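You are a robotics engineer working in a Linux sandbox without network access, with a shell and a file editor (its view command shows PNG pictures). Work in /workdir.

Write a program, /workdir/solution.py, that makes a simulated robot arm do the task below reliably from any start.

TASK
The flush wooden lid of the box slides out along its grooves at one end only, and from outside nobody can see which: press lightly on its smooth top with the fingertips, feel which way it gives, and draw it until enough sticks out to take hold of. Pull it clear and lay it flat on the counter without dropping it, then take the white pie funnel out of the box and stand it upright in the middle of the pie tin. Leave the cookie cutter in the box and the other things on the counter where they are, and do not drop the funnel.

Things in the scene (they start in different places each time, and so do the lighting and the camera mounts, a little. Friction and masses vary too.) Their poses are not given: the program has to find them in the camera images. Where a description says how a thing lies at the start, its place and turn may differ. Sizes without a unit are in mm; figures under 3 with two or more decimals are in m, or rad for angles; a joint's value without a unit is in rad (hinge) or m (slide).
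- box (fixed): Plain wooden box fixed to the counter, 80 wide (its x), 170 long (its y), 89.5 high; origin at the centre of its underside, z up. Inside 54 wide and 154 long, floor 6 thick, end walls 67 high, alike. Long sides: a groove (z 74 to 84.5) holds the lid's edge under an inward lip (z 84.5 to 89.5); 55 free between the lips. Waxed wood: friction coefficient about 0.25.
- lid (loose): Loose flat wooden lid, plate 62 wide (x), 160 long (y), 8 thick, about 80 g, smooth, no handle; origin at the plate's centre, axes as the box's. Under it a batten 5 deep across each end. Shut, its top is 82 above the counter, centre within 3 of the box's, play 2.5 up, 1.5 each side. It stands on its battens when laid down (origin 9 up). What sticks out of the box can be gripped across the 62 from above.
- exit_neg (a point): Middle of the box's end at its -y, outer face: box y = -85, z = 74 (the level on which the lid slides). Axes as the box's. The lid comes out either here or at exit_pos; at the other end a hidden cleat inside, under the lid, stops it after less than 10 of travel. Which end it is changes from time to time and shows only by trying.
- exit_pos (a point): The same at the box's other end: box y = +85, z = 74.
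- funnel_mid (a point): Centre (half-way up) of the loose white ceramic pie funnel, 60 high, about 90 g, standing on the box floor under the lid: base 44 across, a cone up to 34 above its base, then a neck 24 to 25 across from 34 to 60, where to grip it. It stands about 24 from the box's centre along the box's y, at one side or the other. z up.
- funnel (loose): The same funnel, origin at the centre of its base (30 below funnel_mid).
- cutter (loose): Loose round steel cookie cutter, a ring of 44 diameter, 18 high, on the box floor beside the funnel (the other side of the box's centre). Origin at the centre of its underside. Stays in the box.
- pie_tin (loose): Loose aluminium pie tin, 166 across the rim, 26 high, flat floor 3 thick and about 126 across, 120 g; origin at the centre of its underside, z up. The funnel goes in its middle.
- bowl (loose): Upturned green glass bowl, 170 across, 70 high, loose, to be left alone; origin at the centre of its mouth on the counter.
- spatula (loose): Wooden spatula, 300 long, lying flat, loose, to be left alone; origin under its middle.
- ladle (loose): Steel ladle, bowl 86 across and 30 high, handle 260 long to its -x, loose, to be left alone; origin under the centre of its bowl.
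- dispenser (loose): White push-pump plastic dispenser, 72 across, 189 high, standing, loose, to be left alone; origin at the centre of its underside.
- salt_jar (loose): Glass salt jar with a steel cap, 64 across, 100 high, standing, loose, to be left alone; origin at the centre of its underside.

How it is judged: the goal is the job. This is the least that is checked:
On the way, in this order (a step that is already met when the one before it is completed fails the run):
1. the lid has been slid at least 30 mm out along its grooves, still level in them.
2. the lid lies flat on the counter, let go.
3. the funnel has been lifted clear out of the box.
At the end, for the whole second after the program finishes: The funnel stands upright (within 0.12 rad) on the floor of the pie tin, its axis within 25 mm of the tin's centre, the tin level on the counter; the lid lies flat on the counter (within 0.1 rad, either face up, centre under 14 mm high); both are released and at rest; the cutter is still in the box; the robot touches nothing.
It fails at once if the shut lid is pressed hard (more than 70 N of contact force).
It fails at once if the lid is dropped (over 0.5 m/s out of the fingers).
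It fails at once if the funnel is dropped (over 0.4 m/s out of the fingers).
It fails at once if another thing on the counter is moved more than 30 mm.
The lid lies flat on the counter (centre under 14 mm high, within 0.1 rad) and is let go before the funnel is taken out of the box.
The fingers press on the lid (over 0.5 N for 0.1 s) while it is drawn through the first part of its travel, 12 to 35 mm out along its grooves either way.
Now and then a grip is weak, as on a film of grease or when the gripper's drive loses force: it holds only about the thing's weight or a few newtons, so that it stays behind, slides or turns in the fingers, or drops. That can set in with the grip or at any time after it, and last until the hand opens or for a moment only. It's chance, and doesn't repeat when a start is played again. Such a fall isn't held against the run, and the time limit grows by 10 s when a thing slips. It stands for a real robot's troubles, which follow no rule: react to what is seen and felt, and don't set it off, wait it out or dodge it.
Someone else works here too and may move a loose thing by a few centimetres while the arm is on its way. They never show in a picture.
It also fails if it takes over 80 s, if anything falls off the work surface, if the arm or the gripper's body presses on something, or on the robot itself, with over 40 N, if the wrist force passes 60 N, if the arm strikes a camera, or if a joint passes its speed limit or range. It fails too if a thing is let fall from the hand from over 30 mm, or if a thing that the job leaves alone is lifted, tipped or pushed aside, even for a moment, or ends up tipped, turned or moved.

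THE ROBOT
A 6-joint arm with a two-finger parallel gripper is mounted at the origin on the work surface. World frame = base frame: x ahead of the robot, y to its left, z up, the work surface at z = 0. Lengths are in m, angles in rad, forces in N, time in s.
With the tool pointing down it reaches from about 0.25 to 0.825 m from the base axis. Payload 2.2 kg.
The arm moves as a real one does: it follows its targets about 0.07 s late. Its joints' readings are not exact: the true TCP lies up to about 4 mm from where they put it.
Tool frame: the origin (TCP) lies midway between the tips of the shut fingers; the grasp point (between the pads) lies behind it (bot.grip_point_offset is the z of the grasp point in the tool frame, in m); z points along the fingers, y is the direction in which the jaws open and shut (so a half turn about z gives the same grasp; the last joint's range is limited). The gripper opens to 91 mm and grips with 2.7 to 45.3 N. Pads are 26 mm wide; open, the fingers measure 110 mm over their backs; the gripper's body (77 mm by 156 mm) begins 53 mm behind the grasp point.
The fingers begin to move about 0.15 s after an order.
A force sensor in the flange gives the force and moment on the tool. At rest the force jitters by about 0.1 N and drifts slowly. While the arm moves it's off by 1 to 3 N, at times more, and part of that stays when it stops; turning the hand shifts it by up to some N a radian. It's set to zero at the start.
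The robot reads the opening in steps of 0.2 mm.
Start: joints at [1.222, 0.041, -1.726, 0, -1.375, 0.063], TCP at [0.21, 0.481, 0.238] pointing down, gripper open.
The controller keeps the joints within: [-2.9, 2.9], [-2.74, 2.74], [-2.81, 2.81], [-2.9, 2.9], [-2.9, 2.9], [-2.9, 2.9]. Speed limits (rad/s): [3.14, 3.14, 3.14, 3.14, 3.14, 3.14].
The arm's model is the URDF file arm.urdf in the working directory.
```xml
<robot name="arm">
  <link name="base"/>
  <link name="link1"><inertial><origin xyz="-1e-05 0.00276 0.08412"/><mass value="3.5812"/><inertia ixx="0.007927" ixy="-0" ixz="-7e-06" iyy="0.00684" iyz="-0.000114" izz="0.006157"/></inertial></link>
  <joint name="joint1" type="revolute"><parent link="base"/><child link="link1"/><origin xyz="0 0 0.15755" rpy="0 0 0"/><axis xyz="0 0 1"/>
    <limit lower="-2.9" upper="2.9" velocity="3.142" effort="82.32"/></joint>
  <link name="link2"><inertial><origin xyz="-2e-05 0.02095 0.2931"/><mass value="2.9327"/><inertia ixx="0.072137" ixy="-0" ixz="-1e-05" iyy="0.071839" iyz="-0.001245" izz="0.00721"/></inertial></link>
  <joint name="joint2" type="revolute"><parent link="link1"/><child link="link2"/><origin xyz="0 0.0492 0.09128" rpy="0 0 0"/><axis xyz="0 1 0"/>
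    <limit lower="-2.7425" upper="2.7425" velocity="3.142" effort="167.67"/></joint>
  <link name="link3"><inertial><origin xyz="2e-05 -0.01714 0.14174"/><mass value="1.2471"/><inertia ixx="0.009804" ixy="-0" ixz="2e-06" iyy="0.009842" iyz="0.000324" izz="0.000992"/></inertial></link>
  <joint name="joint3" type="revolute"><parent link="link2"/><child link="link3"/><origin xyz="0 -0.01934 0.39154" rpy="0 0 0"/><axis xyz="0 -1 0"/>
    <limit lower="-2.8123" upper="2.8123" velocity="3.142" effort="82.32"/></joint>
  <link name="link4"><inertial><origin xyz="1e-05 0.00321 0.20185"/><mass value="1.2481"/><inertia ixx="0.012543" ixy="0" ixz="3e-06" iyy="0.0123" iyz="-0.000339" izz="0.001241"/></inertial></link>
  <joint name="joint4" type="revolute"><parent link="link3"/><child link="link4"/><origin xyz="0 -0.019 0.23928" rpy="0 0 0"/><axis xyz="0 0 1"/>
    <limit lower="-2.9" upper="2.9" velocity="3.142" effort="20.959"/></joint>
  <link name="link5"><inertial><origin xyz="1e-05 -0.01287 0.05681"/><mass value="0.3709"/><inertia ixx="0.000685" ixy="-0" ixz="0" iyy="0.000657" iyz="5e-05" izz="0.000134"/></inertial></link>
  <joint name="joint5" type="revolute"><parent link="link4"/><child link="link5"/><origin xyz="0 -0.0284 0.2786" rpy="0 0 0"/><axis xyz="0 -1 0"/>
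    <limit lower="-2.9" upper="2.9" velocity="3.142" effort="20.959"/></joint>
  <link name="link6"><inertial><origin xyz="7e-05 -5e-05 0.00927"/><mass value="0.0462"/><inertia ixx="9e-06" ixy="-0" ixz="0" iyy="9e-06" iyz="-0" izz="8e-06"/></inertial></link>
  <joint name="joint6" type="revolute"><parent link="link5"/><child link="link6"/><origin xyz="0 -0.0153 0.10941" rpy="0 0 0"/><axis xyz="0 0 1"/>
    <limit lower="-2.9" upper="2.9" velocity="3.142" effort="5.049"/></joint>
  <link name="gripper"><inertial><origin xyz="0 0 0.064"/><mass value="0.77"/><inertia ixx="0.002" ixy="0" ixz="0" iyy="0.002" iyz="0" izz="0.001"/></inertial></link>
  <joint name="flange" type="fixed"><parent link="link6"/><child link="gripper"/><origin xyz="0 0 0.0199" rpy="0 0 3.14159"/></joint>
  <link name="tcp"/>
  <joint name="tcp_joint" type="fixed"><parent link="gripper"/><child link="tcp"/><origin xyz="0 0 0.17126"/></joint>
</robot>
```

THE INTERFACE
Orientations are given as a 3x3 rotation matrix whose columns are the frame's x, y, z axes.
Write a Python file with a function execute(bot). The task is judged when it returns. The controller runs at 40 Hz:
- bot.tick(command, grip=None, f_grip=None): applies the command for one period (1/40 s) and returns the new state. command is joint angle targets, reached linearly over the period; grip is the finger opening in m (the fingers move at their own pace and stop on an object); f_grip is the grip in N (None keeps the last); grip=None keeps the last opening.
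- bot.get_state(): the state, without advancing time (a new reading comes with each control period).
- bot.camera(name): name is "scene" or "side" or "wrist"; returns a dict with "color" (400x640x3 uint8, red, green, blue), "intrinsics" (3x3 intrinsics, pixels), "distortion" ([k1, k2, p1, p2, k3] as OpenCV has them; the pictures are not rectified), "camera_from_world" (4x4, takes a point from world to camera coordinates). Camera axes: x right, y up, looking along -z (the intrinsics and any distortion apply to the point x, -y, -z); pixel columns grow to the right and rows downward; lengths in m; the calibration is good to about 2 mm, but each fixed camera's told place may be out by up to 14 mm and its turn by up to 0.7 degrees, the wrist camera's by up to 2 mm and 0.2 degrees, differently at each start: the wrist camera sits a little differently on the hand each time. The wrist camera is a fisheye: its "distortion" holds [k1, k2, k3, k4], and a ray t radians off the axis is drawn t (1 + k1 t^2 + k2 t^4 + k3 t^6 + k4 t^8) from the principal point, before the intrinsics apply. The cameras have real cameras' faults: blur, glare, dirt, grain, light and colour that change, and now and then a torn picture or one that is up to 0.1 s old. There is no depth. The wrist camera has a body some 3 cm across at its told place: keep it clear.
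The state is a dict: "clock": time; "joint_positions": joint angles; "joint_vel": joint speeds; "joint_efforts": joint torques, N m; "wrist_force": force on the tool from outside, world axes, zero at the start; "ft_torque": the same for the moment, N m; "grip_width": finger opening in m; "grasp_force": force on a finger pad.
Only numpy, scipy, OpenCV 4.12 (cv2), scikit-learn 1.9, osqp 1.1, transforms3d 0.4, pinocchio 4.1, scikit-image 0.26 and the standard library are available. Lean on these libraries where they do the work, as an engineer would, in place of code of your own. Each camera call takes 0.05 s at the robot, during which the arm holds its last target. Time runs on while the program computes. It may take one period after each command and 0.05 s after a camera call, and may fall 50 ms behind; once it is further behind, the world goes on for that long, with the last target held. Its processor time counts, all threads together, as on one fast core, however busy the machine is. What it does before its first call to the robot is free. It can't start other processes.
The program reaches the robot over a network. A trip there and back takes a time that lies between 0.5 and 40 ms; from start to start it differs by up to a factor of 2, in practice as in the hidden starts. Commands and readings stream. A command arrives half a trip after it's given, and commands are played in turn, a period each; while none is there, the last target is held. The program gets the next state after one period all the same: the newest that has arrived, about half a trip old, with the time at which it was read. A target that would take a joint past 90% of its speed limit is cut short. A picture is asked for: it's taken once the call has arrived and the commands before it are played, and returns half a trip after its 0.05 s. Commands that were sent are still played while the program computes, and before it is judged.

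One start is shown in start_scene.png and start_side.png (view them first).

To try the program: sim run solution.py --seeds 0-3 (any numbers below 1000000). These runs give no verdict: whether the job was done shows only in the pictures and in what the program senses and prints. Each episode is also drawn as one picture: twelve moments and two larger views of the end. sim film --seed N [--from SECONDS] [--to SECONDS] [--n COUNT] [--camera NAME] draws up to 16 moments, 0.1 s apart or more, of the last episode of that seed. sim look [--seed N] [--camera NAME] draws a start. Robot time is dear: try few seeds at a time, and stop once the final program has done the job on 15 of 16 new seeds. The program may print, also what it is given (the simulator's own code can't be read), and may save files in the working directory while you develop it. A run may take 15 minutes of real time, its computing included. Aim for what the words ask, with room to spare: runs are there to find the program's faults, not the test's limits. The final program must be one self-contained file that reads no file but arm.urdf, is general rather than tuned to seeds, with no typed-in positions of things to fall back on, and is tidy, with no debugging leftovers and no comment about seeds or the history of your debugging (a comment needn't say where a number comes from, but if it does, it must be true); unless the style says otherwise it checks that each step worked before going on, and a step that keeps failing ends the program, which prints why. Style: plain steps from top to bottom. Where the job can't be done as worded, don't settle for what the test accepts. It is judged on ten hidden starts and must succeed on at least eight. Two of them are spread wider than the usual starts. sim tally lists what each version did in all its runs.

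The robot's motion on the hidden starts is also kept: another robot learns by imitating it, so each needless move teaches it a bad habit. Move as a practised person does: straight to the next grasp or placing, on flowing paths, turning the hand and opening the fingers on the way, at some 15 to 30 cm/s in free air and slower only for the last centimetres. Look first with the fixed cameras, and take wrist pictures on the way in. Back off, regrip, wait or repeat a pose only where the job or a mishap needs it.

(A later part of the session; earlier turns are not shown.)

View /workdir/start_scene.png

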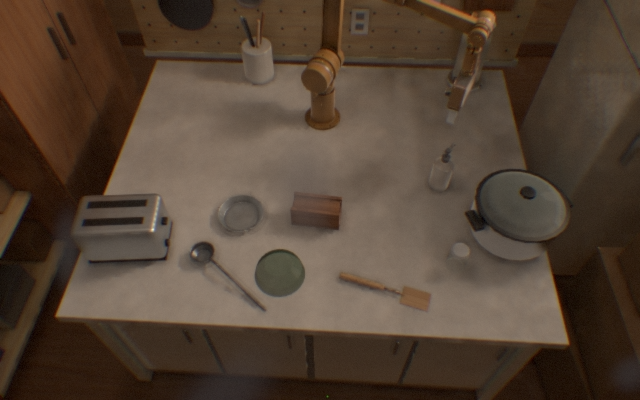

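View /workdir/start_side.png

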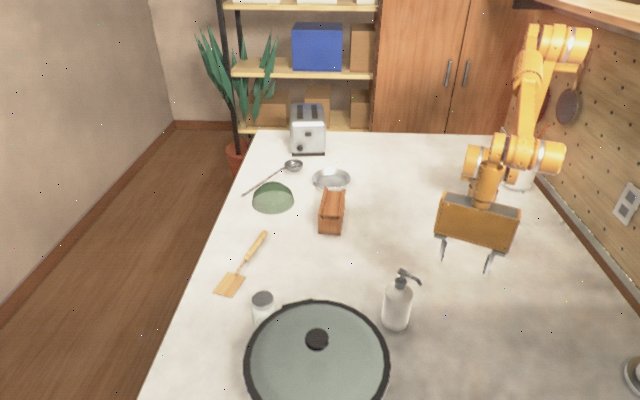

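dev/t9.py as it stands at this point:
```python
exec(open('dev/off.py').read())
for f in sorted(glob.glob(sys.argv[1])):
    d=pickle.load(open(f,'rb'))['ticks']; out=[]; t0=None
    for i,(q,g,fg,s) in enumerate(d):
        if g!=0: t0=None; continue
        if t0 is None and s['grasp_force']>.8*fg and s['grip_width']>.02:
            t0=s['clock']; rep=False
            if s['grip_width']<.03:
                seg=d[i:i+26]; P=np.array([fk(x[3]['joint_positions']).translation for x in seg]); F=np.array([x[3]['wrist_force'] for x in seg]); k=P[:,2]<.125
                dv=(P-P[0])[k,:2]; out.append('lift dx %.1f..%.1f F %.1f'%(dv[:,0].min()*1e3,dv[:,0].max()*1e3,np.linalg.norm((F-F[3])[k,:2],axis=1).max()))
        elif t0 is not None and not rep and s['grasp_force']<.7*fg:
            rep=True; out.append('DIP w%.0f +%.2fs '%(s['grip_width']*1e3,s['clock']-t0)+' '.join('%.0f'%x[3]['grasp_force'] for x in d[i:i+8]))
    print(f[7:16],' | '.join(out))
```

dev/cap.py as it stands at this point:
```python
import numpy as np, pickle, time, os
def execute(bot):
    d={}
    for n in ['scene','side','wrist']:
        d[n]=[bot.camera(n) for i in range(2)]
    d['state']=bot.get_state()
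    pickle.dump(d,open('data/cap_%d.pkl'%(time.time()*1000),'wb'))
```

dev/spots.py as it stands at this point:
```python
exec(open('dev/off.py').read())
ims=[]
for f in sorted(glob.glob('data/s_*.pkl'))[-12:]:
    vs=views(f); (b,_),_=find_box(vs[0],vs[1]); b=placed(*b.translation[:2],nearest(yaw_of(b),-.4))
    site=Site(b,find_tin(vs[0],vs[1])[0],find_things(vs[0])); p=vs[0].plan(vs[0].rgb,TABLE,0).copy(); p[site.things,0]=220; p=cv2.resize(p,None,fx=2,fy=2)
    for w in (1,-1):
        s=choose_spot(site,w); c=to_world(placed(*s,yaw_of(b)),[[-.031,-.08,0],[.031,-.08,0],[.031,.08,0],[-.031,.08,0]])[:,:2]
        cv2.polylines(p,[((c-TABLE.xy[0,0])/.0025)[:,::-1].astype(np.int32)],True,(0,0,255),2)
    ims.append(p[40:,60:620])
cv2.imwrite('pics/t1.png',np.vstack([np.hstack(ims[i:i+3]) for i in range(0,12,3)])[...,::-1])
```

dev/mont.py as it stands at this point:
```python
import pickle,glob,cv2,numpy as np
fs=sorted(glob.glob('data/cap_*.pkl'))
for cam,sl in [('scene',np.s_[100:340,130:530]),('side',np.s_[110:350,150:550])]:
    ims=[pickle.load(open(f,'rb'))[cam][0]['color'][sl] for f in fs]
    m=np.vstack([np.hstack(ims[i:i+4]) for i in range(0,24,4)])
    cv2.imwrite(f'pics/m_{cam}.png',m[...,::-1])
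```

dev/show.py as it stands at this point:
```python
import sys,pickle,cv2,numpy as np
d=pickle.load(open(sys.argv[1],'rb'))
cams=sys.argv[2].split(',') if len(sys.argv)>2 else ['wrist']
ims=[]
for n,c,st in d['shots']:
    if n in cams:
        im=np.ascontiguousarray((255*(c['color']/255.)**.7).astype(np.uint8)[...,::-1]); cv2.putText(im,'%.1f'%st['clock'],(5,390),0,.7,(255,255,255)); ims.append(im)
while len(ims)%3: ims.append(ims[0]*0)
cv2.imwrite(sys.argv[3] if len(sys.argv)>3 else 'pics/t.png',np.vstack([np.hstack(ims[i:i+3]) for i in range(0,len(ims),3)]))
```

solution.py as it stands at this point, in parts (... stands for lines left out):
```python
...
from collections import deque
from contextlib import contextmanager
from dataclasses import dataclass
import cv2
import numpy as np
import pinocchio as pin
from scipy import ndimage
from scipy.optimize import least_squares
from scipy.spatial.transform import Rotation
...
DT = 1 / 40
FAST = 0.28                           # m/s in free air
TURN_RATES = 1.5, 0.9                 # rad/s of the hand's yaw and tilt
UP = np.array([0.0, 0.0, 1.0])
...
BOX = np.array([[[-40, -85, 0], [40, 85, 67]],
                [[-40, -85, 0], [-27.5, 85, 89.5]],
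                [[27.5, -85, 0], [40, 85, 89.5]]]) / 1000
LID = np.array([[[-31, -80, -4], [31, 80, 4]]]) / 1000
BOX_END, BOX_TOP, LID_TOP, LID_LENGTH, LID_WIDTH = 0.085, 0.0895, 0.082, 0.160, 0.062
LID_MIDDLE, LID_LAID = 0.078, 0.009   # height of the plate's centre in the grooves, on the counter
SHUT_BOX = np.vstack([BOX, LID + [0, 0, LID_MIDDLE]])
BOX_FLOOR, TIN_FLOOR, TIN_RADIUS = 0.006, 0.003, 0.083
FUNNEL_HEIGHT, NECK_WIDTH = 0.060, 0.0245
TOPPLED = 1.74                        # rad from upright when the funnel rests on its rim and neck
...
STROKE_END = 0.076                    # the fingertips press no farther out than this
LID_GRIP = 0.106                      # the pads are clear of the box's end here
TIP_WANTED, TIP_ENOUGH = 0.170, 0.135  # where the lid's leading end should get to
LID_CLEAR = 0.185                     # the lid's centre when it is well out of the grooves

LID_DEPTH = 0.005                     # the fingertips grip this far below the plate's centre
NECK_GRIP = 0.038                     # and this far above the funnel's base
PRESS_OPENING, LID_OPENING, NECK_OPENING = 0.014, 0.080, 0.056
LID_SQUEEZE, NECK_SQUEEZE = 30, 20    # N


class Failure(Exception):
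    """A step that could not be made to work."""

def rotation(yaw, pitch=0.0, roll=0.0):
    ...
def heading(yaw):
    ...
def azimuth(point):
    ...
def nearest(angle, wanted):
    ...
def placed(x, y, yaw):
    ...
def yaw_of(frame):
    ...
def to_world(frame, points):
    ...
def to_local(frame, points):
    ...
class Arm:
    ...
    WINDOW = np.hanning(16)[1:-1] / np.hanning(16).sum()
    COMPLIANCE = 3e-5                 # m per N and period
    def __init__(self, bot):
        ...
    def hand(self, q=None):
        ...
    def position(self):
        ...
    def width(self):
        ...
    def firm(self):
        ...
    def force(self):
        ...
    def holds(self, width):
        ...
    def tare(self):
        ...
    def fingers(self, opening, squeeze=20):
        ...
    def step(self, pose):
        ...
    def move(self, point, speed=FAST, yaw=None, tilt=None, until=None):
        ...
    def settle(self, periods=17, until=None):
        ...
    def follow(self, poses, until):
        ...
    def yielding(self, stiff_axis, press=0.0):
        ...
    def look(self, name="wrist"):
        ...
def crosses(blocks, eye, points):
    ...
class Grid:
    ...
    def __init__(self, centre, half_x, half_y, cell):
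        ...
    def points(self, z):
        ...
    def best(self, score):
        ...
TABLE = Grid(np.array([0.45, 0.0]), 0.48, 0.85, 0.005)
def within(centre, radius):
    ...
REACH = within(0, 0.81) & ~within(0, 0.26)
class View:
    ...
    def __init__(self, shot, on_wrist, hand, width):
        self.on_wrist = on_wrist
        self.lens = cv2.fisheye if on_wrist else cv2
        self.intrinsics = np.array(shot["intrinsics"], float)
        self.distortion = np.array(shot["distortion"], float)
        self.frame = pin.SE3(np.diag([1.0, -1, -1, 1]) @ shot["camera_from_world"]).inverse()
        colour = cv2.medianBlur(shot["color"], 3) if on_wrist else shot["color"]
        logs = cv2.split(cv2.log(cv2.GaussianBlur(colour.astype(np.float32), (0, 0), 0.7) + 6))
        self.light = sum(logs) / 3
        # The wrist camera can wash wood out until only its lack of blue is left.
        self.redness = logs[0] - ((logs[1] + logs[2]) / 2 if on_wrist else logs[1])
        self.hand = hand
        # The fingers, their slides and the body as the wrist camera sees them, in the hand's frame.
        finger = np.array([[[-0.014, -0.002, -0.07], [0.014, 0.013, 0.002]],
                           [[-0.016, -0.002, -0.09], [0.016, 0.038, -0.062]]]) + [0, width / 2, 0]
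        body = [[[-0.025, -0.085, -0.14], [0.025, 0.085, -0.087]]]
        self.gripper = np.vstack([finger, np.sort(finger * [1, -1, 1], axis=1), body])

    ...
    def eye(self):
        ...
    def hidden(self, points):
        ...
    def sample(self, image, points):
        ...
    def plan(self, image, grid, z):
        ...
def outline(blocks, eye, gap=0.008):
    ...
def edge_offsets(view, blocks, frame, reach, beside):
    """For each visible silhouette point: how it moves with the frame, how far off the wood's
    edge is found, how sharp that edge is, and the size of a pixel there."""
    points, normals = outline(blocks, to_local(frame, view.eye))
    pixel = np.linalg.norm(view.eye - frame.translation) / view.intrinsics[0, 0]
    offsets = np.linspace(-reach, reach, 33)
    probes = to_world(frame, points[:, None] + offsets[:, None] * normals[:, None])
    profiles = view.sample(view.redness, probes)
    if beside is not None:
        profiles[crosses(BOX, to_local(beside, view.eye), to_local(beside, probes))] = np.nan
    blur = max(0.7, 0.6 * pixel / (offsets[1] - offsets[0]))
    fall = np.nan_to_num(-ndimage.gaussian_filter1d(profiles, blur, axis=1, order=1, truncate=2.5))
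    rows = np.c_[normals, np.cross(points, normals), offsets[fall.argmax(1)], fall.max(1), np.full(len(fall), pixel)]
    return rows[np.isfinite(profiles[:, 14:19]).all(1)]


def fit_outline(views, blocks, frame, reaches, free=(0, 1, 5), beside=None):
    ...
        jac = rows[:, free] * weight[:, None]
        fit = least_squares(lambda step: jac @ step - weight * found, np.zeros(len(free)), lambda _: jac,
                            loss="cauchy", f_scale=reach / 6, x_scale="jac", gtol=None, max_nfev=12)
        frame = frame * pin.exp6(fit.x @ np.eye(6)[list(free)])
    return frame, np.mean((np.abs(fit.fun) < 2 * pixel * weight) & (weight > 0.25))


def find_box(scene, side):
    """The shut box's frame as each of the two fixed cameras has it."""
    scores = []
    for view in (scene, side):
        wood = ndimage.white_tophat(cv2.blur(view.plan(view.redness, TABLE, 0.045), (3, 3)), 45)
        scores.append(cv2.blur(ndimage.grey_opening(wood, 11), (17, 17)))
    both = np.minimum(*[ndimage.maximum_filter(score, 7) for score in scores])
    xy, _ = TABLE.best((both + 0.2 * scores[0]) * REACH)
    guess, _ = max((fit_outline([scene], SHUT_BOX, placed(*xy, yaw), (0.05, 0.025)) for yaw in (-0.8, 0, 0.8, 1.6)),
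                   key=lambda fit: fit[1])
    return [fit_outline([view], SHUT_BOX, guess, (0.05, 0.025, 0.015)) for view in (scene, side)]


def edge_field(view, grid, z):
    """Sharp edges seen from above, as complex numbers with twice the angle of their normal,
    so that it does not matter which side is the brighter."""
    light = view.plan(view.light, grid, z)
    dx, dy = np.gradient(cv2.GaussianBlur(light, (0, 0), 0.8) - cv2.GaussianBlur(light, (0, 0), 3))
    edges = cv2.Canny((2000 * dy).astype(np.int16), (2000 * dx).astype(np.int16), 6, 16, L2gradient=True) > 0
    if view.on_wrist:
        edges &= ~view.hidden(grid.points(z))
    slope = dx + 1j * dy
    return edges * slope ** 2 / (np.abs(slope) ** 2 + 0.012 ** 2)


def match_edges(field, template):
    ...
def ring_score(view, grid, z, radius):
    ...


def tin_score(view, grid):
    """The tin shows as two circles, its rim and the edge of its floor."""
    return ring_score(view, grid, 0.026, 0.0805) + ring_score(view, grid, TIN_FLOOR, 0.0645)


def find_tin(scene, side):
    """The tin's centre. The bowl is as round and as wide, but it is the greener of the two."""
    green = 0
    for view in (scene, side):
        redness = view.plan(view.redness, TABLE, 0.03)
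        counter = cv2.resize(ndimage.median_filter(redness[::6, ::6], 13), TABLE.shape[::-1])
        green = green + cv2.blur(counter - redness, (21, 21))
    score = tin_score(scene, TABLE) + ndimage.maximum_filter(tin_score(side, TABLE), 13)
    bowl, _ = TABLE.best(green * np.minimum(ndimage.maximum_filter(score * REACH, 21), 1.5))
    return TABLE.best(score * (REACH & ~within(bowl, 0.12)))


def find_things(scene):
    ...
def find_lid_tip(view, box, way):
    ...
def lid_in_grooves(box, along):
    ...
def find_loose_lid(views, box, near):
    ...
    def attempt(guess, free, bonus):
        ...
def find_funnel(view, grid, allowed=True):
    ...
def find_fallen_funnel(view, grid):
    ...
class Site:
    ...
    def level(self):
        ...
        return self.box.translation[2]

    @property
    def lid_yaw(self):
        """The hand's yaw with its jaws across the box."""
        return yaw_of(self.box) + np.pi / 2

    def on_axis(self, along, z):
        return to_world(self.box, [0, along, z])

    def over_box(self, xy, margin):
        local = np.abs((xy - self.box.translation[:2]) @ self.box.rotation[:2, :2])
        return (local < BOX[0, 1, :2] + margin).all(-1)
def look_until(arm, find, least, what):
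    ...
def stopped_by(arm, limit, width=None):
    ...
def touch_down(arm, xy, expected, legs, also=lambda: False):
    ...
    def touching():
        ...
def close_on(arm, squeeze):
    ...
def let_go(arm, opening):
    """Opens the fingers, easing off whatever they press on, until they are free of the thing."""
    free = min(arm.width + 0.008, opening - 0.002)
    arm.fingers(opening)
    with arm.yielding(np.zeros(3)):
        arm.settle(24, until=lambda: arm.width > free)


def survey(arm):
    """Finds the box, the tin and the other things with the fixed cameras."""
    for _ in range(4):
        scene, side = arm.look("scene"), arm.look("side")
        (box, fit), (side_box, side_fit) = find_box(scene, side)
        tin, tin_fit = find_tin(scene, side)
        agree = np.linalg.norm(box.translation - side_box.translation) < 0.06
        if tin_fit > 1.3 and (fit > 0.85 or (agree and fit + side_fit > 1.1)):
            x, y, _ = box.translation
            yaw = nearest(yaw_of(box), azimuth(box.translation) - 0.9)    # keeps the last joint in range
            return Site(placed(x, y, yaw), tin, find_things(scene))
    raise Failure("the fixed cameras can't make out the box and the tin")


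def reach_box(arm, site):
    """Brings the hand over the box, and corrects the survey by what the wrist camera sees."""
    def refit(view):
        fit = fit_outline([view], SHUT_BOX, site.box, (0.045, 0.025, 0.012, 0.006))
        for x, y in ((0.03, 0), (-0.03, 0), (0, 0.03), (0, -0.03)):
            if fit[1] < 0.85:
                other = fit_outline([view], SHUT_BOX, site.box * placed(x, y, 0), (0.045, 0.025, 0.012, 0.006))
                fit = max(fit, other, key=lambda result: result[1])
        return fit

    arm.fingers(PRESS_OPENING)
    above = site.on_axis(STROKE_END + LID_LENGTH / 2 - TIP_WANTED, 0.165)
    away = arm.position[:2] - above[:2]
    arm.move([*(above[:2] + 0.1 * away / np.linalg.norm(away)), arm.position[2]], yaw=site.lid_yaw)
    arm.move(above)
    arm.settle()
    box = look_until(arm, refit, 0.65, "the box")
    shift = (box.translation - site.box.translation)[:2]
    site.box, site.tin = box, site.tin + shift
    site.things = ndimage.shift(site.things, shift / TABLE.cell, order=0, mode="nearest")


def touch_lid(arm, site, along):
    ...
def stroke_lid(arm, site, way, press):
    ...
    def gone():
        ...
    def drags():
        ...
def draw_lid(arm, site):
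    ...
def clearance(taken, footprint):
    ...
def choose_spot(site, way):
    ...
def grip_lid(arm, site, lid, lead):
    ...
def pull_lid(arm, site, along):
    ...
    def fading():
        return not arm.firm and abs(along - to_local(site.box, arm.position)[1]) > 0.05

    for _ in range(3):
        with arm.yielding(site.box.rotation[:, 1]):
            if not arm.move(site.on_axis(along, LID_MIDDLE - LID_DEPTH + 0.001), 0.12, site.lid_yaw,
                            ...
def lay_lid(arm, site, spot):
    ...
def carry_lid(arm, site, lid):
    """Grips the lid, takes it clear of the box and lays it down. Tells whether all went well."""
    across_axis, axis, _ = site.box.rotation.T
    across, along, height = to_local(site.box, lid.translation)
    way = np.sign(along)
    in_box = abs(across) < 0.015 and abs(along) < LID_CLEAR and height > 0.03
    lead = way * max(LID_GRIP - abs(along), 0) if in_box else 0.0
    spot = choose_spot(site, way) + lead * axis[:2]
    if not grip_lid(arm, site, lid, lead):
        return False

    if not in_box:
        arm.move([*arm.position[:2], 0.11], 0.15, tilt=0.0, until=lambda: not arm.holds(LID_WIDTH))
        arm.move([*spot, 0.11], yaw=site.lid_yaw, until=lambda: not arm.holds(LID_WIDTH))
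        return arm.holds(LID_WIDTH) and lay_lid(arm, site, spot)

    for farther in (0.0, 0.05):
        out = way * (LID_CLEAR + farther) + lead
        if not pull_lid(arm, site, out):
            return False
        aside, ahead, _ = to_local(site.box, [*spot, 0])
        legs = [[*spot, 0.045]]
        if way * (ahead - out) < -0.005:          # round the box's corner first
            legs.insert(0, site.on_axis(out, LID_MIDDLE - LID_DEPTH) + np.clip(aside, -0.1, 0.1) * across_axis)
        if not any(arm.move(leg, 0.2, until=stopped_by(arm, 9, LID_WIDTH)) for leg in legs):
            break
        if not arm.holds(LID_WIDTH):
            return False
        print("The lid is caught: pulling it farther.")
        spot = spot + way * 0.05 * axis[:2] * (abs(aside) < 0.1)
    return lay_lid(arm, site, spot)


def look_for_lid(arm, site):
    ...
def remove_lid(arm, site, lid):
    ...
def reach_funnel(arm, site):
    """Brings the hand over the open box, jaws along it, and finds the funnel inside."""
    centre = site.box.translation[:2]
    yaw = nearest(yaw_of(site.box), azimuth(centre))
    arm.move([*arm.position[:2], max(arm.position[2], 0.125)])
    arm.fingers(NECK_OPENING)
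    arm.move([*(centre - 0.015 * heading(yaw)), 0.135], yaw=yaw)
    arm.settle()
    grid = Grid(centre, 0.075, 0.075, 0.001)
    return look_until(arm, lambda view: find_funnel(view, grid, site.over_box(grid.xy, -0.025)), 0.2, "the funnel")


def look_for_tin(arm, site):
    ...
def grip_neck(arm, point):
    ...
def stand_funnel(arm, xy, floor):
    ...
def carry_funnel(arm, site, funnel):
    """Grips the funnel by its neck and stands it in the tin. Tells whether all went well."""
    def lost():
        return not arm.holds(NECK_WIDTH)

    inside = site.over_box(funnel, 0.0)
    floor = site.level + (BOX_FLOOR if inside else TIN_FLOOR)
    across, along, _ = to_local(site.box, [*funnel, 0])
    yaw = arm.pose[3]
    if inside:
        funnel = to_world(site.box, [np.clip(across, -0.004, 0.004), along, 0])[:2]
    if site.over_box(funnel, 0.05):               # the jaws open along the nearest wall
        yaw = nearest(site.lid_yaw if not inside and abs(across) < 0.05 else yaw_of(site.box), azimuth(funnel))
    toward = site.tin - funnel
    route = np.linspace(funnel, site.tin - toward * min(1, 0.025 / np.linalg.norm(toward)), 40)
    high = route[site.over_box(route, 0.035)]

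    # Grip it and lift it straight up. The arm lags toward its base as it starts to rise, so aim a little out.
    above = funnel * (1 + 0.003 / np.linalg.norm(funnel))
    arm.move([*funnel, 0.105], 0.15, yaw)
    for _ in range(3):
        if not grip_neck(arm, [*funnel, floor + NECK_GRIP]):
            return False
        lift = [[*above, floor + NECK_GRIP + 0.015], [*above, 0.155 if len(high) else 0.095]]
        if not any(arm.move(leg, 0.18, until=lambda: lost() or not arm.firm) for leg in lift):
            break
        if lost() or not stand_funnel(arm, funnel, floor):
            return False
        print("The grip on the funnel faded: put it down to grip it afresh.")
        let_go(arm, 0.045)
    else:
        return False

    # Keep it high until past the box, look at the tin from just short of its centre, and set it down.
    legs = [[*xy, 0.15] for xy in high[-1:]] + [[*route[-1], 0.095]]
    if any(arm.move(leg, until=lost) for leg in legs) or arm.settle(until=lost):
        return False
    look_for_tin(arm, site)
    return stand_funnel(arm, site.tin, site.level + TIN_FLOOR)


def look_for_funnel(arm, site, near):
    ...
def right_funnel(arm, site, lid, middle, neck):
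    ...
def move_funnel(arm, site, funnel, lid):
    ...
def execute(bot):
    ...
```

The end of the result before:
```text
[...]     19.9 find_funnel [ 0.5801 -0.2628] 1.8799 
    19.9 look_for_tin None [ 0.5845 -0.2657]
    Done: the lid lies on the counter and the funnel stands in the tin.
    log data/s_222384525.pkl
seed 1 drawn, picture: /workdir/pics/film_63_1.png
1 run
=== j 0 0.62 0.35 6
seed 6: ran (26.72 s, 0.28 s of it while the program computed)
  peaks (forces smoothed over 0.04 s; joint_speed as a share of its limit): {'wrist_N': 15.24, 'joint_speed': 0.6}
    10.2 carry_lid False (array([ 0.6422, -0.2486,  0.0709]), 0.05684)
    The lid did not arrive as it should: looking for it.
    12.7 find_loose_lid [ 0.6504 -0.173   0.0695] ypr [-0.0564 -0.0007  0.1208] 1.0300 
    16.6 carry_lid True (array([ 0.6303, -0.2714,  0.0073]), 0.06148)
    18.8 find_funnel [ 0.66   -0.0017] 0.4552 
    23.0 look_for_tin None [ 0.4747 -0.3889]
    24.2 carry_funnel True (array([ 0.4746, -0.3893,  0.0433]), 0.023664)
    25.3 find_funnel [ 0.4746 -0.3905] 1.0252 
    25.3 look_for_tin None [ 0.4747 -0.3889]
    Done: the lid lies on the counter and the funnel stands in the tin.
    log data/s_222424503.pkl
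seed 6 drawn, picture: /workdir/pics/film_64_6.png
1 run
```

```bash
cd /workdir; python dev/t9.py 'data/s_222*.pkl'; sed -i 's/-0.025)), 0.2, "the funnel")/-0.025)), 0.15, "the funnel")/' solution.py; awk 'length>120' solution.py; wc -l solution.py; sim run solution.py --seeds 1000-1007
```

```text
222122108 lift dx -3.8..0.8 F 1.5
222139827 lift dx -3.6..1.2 F 2.4 | lift dx -5.3..0.1 F 1.3 | lift dx 0.0..7.5 F 1.9 | lift dx -3.8..6.0 F 2.1
222293101 lift dx -3.8..0.0 F 1.9
222345364 lift dx -3.7..0.8 F 1.6 | lift dx -4.7..0.0 F 1.3 | lift dx 0.0..3.9 F 2.0 | lift dx -3.8..7.7 F 2.5
222354299 lift dx -3.6..2.4 F 1.4 | lift dx -4.9..0.1 F 1.3 | lift dx 0.0..5.4 F 1.6 | lift dx -3.4..3.1 F 1.8
222384525 lift dx -3.6..1.2 F 2.0
222424503 lift dx -3.8..2.4 F 1.5 | DIP w24 +1.48s 14 11 20 20 20 20 20 20
948 solution.py
seed 1000: ran (22.1 s, 0.12 s of it while the program computed)
  peaks (forces smoothed over 0.04 s; joint_speed as a share of its limit): {'wrist_N': 19.84, 'joint_speed': 0.58}; upsets: ['pie_tin was moved 30 mm at 8.4 s']
  printed:
    Done: the lid lies on the counter and the funnel stands in the tin.
seed 1001: ran (20.17 s, 0.14 s of it while the program computed)
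  peaks (forces smoothed over 0.04 s; joint_speed as a share of its limit): {'wrist_N': 17.55, 'joint_speed': 0.34}; upsets: ['pie_tin was moved 31 mm at 15.6 s']
  printed:
    Done: the lid lies on the counter and the funnel stands in the tin.
seed 1002: ran (21.36 s, 0.1 s of it while the program computed)
  peaks (forces smoothed over 0.04 s; joint_speed as a share of its limit): {'wrist_N': 21.1, 'joint_speed': 0.63}
  printed:
    Done: the lid lies on the counter and the funnel stands in the tin.
seed 1003: ran (22.58 s, 0.11 s of it while the program computed)
  peaks (forces smoothed over 0.04 s; joint_speed as a share of its limit): {'wrist_N': 18.71, 'joint_speed': 0.5}; upsets: ['pie_tin was moved 34 mm at 3.9 s']
  printed:
    Done: the lid lies on the counter and the funnel stands in the tin.
seed 1004: ran (22.05 s, 0.1 s of it while the program computed)
  peaks (forces smoothed over 0.04 s; joint_speed as a share of its limit): {'wrist_N': 17.94, 'joint_speed': 0.56}; upsets: ['pie_tin was moved 32 mm at 10.2 s']
  printed:
    Done: the lid lies on the counter and the funnel stands in the tin.
seed 1005: ran (21.33 s, 0.09 s of it while the program computed)
  peaks (forces smoothed over 0.04 s; joint_speed as a share of its limit): {'wrist_N': 17.83, 'joint_speed': 0.65}
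  printed:
    Done: the lid lies on the counter and the funnel stands in the tin.
seed 1006: ran (2.02 s, 0.23 s of it while the program computed)
  peaks (forces smoothed over 0.04 s; joint_speed as a share of its limit): {'wrist_N': 0.02, 'joint_speed': 0.0}
  printed:
    Stopped: the fixed cameras can't make out the box and the tin.
seed 1007: ran (2.2 s, 0.4 s of it while the program computed)
  peaks (forces smoothed over 0.04 s; joint_speed as a share of its limit): {'wrist_N': 0.02, 'joint_speed': 0.0}
  printed:
    Stopped: the fixed cameras can't make out the box and the tin.
seed 1000 drawn, picture: /workdir/pics/film_72_1000.png
seed 1001 drawn, picture: /workdir/pics/film_72_1001.png
seed 1002 drawn, picture: /workdir/pics/film_72_1002.png
seed 1003 drawn, picture: /workdir/pics/film_72_1003.png
seed 1004 drawn, picture: /workdir/pics/film_72_1004.png
seed 1005 drawn, picture: /workdir/pics/film_72_1005.png
8 run
```

```bash
cd /workdir; mkdir -p data/old; mv data/cap_* data/old/; sim run dev/cap.py --seeds 1006-1007 >/dev/null; cat > dev/t10.py <<'E'
exec(open('dev/off.py').read())
H=pin.SE3(rotation(1.16,0,np.pi),np.array([.21,.48,.238]))
ims=[]
for f in sorted(glob.glob('data/cap_*.pkl')):
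    d=pickle.load(open(f,'rb')); vs=[View(d[c][0],False,H,.09) for c in ('scene','side')]
    (a,q1),(b,q2)=find_box(*vs); print(a.translation[:2],yaw_of(a),q1,b.translation[:2],yaw_of(b),q2,find_tin(*vs))
    ims.append(np.hstack([d[c][0]['color'] for c in ('scene','side')]+[cv2.resize(np.dstack([np.clip((lambda r:(r-np.median(r))*400+100)(vs[0].redness),0,255).astype(np.uint8)]*3),(640,400))]))
cv2.imwrite('pics/t.png',np.vstack(ims)[...,::-1])
E
python dev/t10.py
```

View /workdir/pics/t.png

```text
[0.6995 0.2841] 1.6478730179201175 0.3953488372093023 [0.6847 0.2861] 1.4833671056698643 0.5555555555555556 (array([ 0.405, -0.345]), np.float32(1.219232))
[0.5723 0.1206] -0.1262054587967677 0.647887323943662 [0.612  0.1043] -0.49511389269626316 0.421875 (array([ 0.475, -0.27 ]), np.float32(2.5728817))
```

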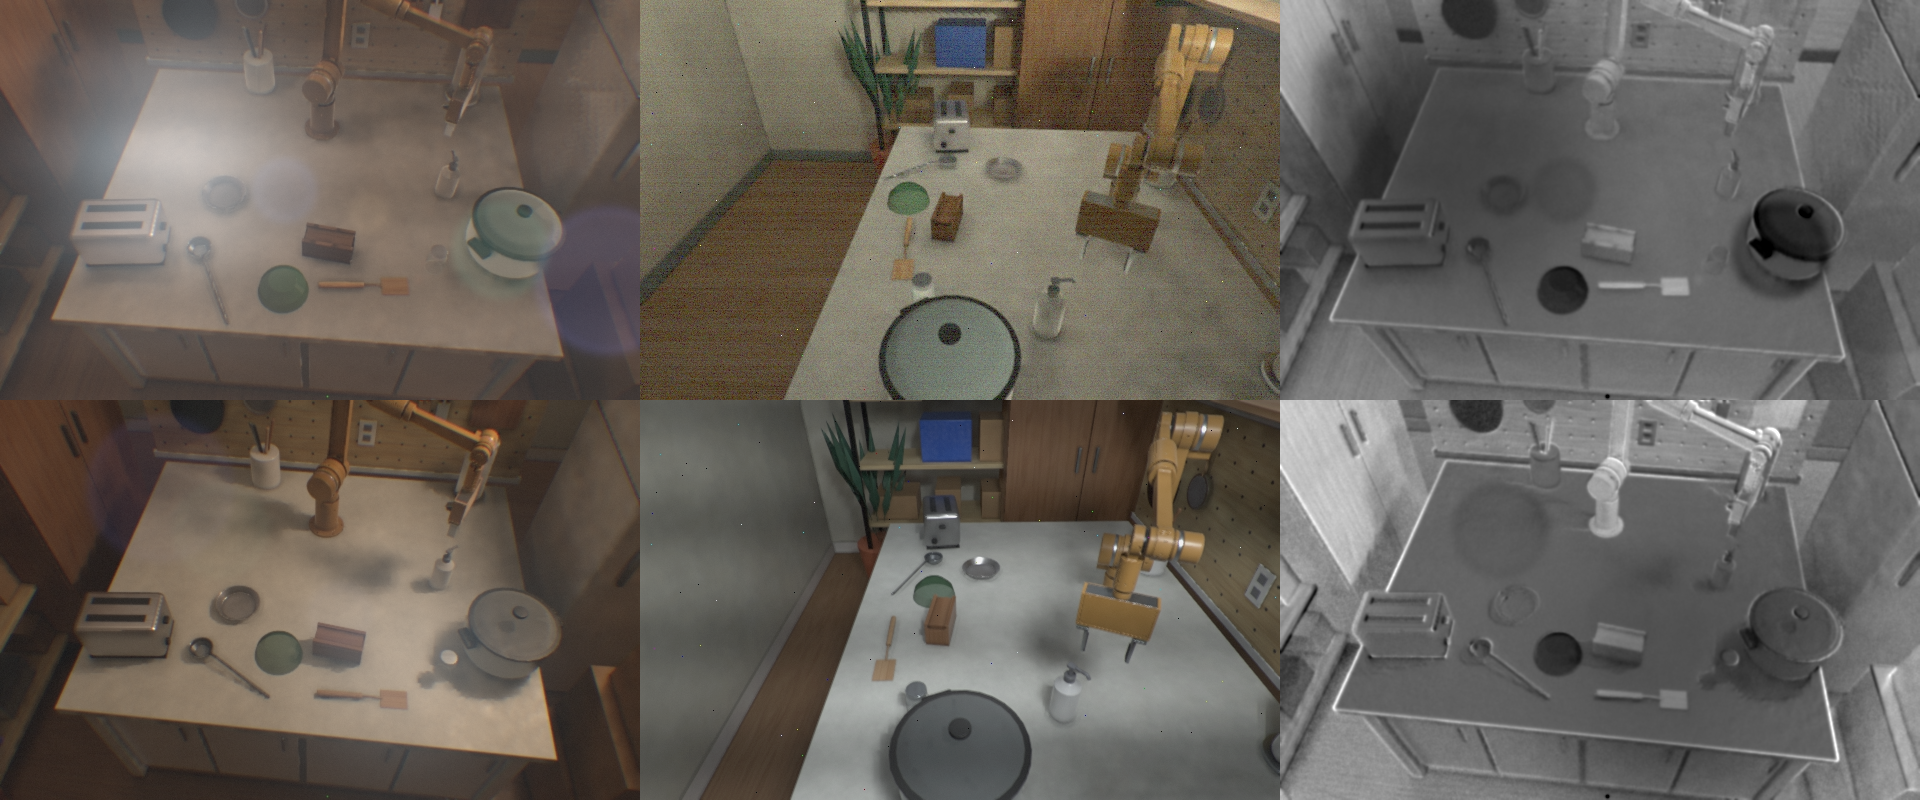

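```bash
cd /workdir; mv data/old/* data/; sim run dev/cap.py --seeds 2000-2039 >/dev/null; python - <<'E'
s=open('solution.py').read()
def rep(a,b):
    global s
    assert s.count(a)==1,a
    s=s.replace(a,b)
rep('''        self.hand = hand
''','''        # From afar, glare greys the box's shaded faces, so their darkness has to count too.
        self.wood = self.redness if on_wrist else self.redness - KK * self.light
        self.hand = hand
''')
rep("profiles = view.sample(view.redness, probes)","profiles = view.sample(view.wood, probes)")
a=s.index("def find_box"); b=s.index("def edge_field")
s=s[:a]+'''def find_box(scene, side):
    """The shut box's frame and the fit's quality, as each of the two fixed cameras has it."""
    scores = []
    for view in (scene, side):
        wood = ndimage.white_tophat(cv2.blur(view.plan(view.wood, TABLE, 0.045), (3, 3)), 45)
        scores.append(cv2.blur(ndimage.grey_opening(wood, 13), (17, 17)))
    both = np.minimum(*[ndimage.maximum_filter(score, 7) for score in scores])
    xy, _ = TABLE.best((both + 0.2 * scores[0]) * REACH)
    fits = []
    for view, score in zip((scene, side), scores):
        centre, _ = TABLE.best(cv2.GaussianBlur(score, (0, 0), 4) * within(xy, 0.04))
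        guess, _ = max((fit_outline([view], SHUT_BOX, placed(*centre, yaw), (0.05, 0.03, 0.02))
                        for yaw in (0, -0.5, 0.5, 1.5)), key=lambda fit: fit[1])
        fits.append(fit_outline([view], SHUT_BOX, guess, (0.02, 0.015)))
    return fits


'''+s[b:]
s=s.replace("UP = np","KK=.2\nUP = np")
open('solution.py','w').write(s)
E
cat > dev/t11.py <<'E'
exec(open('dev/off.py').read())
import solution
H=pin.SE3(rotation(1.16,0,np.pi),np.array([.21,.48,.238]))
D=[pickle.load(open(f,'rb')) for f in sorted(glob.glob('data/cap_*.pkl'))]
for K in map(float,sys.argv[1:]):
    solution.KK=K; R=[]
    for i,d in enumerate(D):
        vs=[View(d[c][0],False,H,.09) for c in ('scene','side')]
        (a,q1),(b,q2)=find_box(*vs); ap=np.linalg.norm(a.translation-b.translation); dy=abs(nearest(yaw_of(a)-yaw_of(b),0)); R.append((q1,q2,ap,dy))
        if q1<.8 or ap>.05 or dy>.12 or q2<.6: print(K,i,a.translation[:2],'%.2f %.2f'%(yaw_of(a),q1),b.translation[:2],'%.2f %.2f'%(yaw_of(b),q2))
    R=np.array(R); print('K',K,'mean',R.mean(0),'min',R.min(0),'max',R.max(0))
E
for k in 0 .15 .3 .5; do OMP_NUM_THREADS=1 python dev/t11.py $k > /tmp/k$k.txt & done; wait; cat /tmp/k0.txt /tmp/k.*.txt
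```

```text
0.0 24 [0.7751 0.2835] 1.54 0.62 [0.7707 0.2746] 1.50 0.61
0.0 25 [0.5723 0.1205] -0.12 0.65 [0.6359 0.103 ] -0.10 0.75
0.0 27 [0.5557 0.047 ] 0.01 0.67 [0.6005 0.0325] 0.02 0.98
0.0 65 [0.5333 0.0509] 0.15 0.66 [0.5828 0.0489] 0.11 0.99
K 0.0 mean [0.9673 0.9291 0.021  0.0192] min [0.6202 0.6119 0.0036 0.0001] max [1.     1.     0.0659 0.0702]
0.15 25 [0.5737 0.1211] -0.12 0.65 [0.6346 0.104 ] -0.12 0.93
0.15 42 [-0.0083 -0.8579] 0.18 0.65 [-0.019  -0.9306] -0.05 0.90
K 0.15 mean [0.9785 0.9387 0.0208 0.0201] min [0.6479 0.6434 0.0025 0.0001] max [1.     1.     0.0735 0.2305]
0.3 42 [ 0.0046 -0.8518] 0.27 0.60 [-0.0512 -0.8857] 1.58 0.88
0.3 58 [0.6279 0.1169] -0.00 0.97 [0.6289 0.1671] 0.03 0.98
K 0.3 mean [0.9794 0.9421 0.02   0.036 ] min [0.6015 0.6512 0.0021 0.0008] max [1.     1.     0.0653 1.3101]
0.5 42 [ 0.0077 -0.8501] 0.21 0.70 [-0.0519 -0.885 ] 1.56 0.82
0.5 58 [0.6281 0.1168] 0.00 0.97 [0.629  0.1675] 0.02 0.98
K 0.5 mean [0.974  0.9318 0.0202 0.0359] min [0.6992 0.6202 0.0017 0.0002] max [1.     1.     0.0692 1.3531]
```

```bash
cd /workdir; cat > dev/t12.py <<'E'
exec(open('dev/off.py').read())
import solution; solution.KK=.3
H=pin.SE3(rotation(1.16,0,np.pi),np.array([.21,.48,.238]))
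fs=sorted(glob.glob('data/cap_*.pkl')); ims=[]
for i in map(int,sys.argv[1:]):
    d=pickle.load(open(fs[i],'rb')); vs=[View(d[c][0],False,H,.09) for c in ('scene','side')]
    print([ (v.wood.min(),v.wood.max()) for v in vs], [(f.translation,q) for f,q in find_box(*vs)], find_tin(*vs))
    ims.append(np.hstack([d[c][0]['color'] for c in ('scene','side')]+[np.dstack([np.clip((lambda r:(r-np.median(r))*300+100)(vs[0].wood),0,255).astype(np.uint8)]*3)]))
cv2.imwrite('pics/t.png',np.vstack(ims)[...,::-1])
E
python dev/t12.py 42 58
```

View /workdir/pics/t.png

```text
[(np.float32(-1.6095977), np.float32(-0.6354648)), (np.float32(-1.6875241), np.float32(-0.9911325))] [(array([ 0.0046, -0.8518,  0.    ]), np.float64(0.6015037593984962)), (array([-0.0512, -0.8857,  0.    ]), np.float64(0.8809523809523809))] (array([ 0.405, -0.32 ]), np.float32(2.0496147))
[(np.float32(-1.6651341), np.float32(-0.13509315)), (np.float32(-1.6701672), np.float32(-0.5837319))] [(array([0.6279, 0.1169, 0.    ]), np.float64(0.9722222222222222)), (array([0.6289, 0.1671, 0.    ]), np.float64(0.9847328244274809))] (array([ 0.53, -0.31]), np.float32(1.5630931))
```

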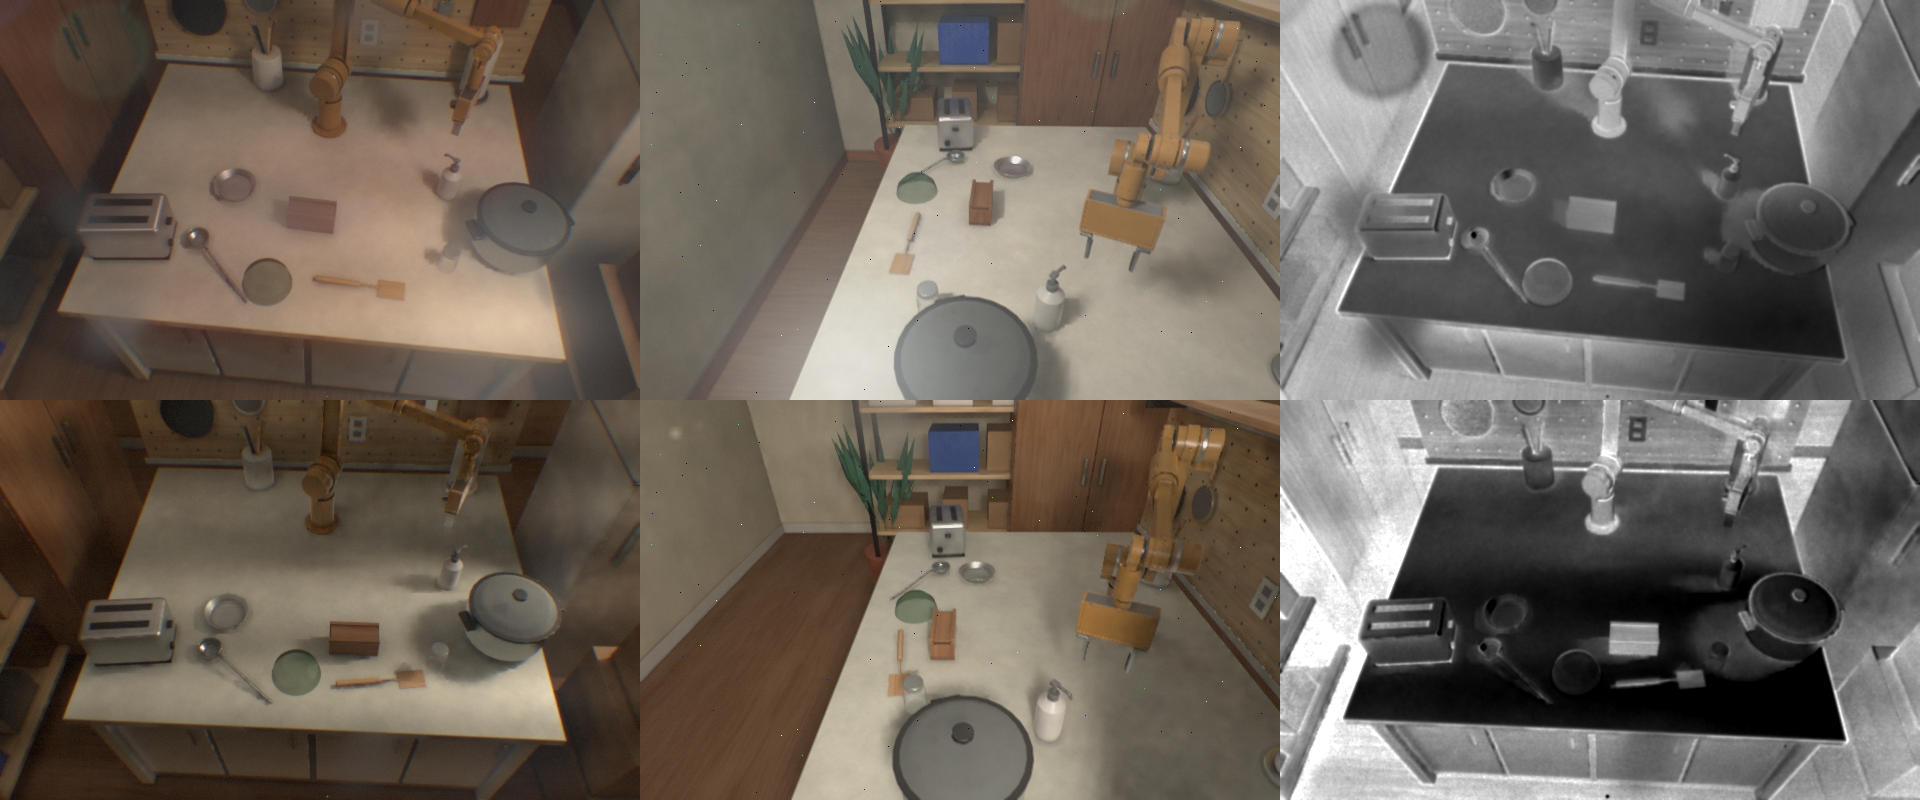

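```bash
cd /workdir; python - <<'E'
s=open('solution.py').read()
def rep(a,b):
    global s
    assert s.count(a)==1,a
    s=s.replace(a,b)
def block(a,b,new):
    global s
    s=s[:s.index(a)]+new+s[s.index(b):]
rep("KK=.2\n",""); rep("KK * self.light","0.3 * self.light")
block("def find_box","def edge_field",'''def find_box(scene, side):
    """The shut box's frame and the fit's quality, as each of the two fixed cameras has it."""
    def fit(view, score, xy):
        centre, _ = TABLE.best(cv2.GaussianBlur(score, (0, 0), 4) * within(xy, 0.04))
        guess, _ = max((fit_outline([view], SHUT_BOX, placed(*centre, yaw), (0.05, 0.03, 0.02))
                        for yaw in (0, -0.5, 0.5, 1.5)), key=lambda result: result[1])
        return fit_outline([view], SHUT_BOX, guess, (0.02, 0.015))

    scores = []
    for view in (scene, side):
        wood = ndimage.white_tophat(cv2.blur(view.plan(view.wood, TABLE, 0.045), (3, 3)), 45)
        scores.append(cv2.blur(ndimage.grey_opening(wood, 13), (17, 17)))
    likely = (np.minimum(*[ndimage.maximum_filter(score, 7) for score in scores]) + 0.2 * scores[0]) * REACH
    tried = []
    for _ in range(4):
        xy, _ = TABLE.best(likely)
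        likely[within(xy, 0.12)] = 0
        tried.append((fit(scene, scores[0], xy), fit(side, scores[1], xy)))
        if tried[-1][0][1] > 0.85 and tried[-1][1][1] > 0.6:
            break
    return max(tried, key=lambda pair: 2 * pair[0][1] + pair[1][1])


''')
rep("def find_tin(scene, side):","def find_tin(scene, side, box):")
rep("(REACH & ~within(bowl, 0.12))","(REACH & ~within(bowl, 0.12) & ~within(box, 0.1))")
rep('''    def on_axis(''','''    def correct(self, box):
        """Takes a better fix on the box, and moves what was seen along with it by as much."""
        shift = (box.translation - self.box.translation)[:2]
        self.box, self.tin = box, self.tin + shift
        self.things = ndimage.shift(self.things, shift / TABLE.cell, order=0, mode="nearest")

    def on_axis(''')
block("def survey","def reach_box",'''def survey(arm):
    """Finds the box, the tin and the other things with the fixed cameras."""
    for _ in range(4):
        scene, side = arm.look("scene"), arm.look("side")
        (box, fit), (side_box, _) = find_box(scene, side)
        xy, side_xy = box.translation[:2], side_box.translation[:2]
        tin, tin_fit = find_tin(scene, side, xy)
        if fit > 0.55 and tin_fit > 0.9:
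            yaw = nearest(yaw_of(box), azimuth(xy) - 0.9)    # keeps the last joint in range
            site = Site(placed(*xy, yaw), tin, find_things(scene))
            if np.linalg.norm(xy - side_xy) < 0.08:
                site.correct(placed(*(xy + side_xy) / 2, yaw))
            return site
    raise Failure("the fixed cameras can't make out the box and the tin")


''')
rep('''    box = look_until(arm, refit, 0.65, "the box")
    shift = (box.translation - site.box.translation)[:2]
    site.box, site.tin = box, site.tin + shift
    site.things = ndimage.shift(site.things, shift / TABLE.cell, order=0, mode="nearest")
''','''    site.correct(look_until(arm, refit, 0.65, "the box"))
''')
# carry paths
rep('''        legs = [[*spot, 0.045]]
        if way * (ahead - out) < -0.005:          # round the box's corner first
            legs.insert(0, site.on_axis(out, LID_MIDDLE - LID_DEPTH) + np.clip(aside, -0.1, 0.1) * across_axis)
''','''        corner = site.on_axis(out, LID_CARRY) + np.clip(aside, -0.1, 0.1) * across_axis
        legs = [corner] if way * (ahead - out) < -0.005 else []         # round the box's end first
        rest = spot - (corner if legs else site.on_axis(out, 0))[:2]
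        if np.linalg.norm(rest) > 0.06:                                 # stay above the bowl until nearly there
            legs.append([*(spot - 0.04 * rest / np.linalg.norm(rest)), LID_CARRY])
        legs.append([*spot, 0.045])
''')
rep("LID_MIDDLE - LID_DEPTH + 0.001)","LID_MIDDLE - LID_DEPTH + 0.003)")
rep("PRESS_OPENING, LID_OPENING","LID_CARRY = 0.085                     # fingertip height at which the lid passes over the low things\nPRESS_OPENING, LID_OPENING")
rep("high = route[site.over_box(route, 0.035)]","high = route[site.over_box(route, 0.035) | (np.linalg.norm(route - site.tin, axis=1) > 0.25)]")
rep("# Keep it high until past the box, look at the tin from just short of its centre, and set it down.","# Keep it high until past the box and near the tin, look from just short of its centre, and set it down.")
open('solution.py','w').write(s)
E
cat > dev/t13.py <<'E'
exec(open('dev/off.py').read())
H=pin.SE3(rotation(1.16,0,np.pi),np.array([.21,.48,.238]))
keep=[]; ob=Grid.best
def best(s,sc): keep.append(sc); return ob(s,sc)
Grid.best=best
ims=[]
for i,f in enumerate(sorted(glob.glob('data/cap_*.pkl'))):
    d=pickle.load(open(f,'rb')); t=time.process_time(); vs=[View(d[c][1],False,H,.09) for c in ('scene','side')]
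    (a,q1),(b,q2)=find_box(*vs); xy,q=find_tin(*vs,a.translation[:2]); t=time.process_time()-t
    r=ob(TABLE,keep[-1]*~within(xy,.08)); bo,g1=ob(TABLE,keep[-2]); gt=keep[-2][within(xy,.1)].max()
    site=Site(placed(*a.translation[:2],nearest(yaw_of(a),-.9)),xy,find_things(vs[0]))
    p=vs[0].plan(d['scene'][1]['color'],TABLE,0).copy(); p[site.things,2]//=2
    for w in (1,-1):
        s=choose_spot(site,w); c=to_world(placed(*s,yaw_of(a)),[[-.031,-.08,0],[.031,-.08,0],[.031,.08,0],[-.031,.08,0]])[:,:2]
        cv2.polylines(p,[((c-TABLE.xy[0,0])/.005)[:,::-1].astype(np.int32)],True,(0,0,255),1)
    for c,rr in ((xy,16),(a.translation[:2],3)): cv2.circle(p,tuple(((c-TABLE.xy[0,0])/.005)[::-1].astype(int).tolist()),rr,(255,0,0))
    cv2.putText(p,str(i),(60,50),0,.5,(255,255,255)); ims.append(p[35:,50:290])
    if q<1.75 or r[1]>q*.65 or q1<.85 or q2<.7 or gt>.6*g1 or t>.4: print(i,'box %.2f %.2f'%(q1,q2),'tin',xy,'%.2f'%q,'rival',r[0],'%.2f'%r[1],'green %.2f %.2f t %.2f'%(g1,gt,t))
ims=ims[24:]
while len(ims)%7: ims.append(ims[0]*0)
cv2.imwrite('pics/t.png',np.vstack([np.hstack(ims[i:i+7]) for i in range(0,len(ims),7)])[...,::-1])
E
OMP_NUM_THREADS=1 python dev/t13.py
```

View /workdir/pics/t.png

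```text
5 box 1.00 0.70 tin [ 0.51 -0.41] 2.09 rival [ 0.67 -0.44] 1.07 green 0.25 0.09 t 0.26
12 box 1.00 0.70 tin [ 0.565 -0.34 ] 2.61 rival [0.305 0.445] 0.99 green 0.21 0.08 t 0.24
14 box 1.00 0.66 tin [ 0.555 -0.3  ] 2.16 rival [0.31 0.48] 1.04 green 0.29 0.01 t 0.27
19 box 0.95 0.67 tin [ 0.655 -0.215] 2.61 rival [0.35  0.495] 1.10 green 0.27 0.08 t 0.24
24 box 1.00 0.98 tin [ 0.405 -0.345] 1.22 rival [0.41 0.67] 0.84 green 0.55 0.03 t 0.23
42 box 0.99 1.00 tin [ 0.405 -0.32 ] 2.00 rival [0.33  0.455] 0.80 green 0.18 0.02 t 0.61
54 box 0.99 0.91 tin [ 0.55 -0.36] 2.41 rival [0.375 0.715] 0.89 green 0.40 0.10 t 0.42
56 box 1.00 0.98 tin [ 0.435 -0.4  ] 1.72 rival [0.475 0.635] 0.99 green 0.35 0.04 t 0.25
58 box 0.99 0.98 tin [ 0.51 -0.37] 1.56 rival [ 0.52 -0.29] 1.27 green 0.32 0.03 t 0.24
```

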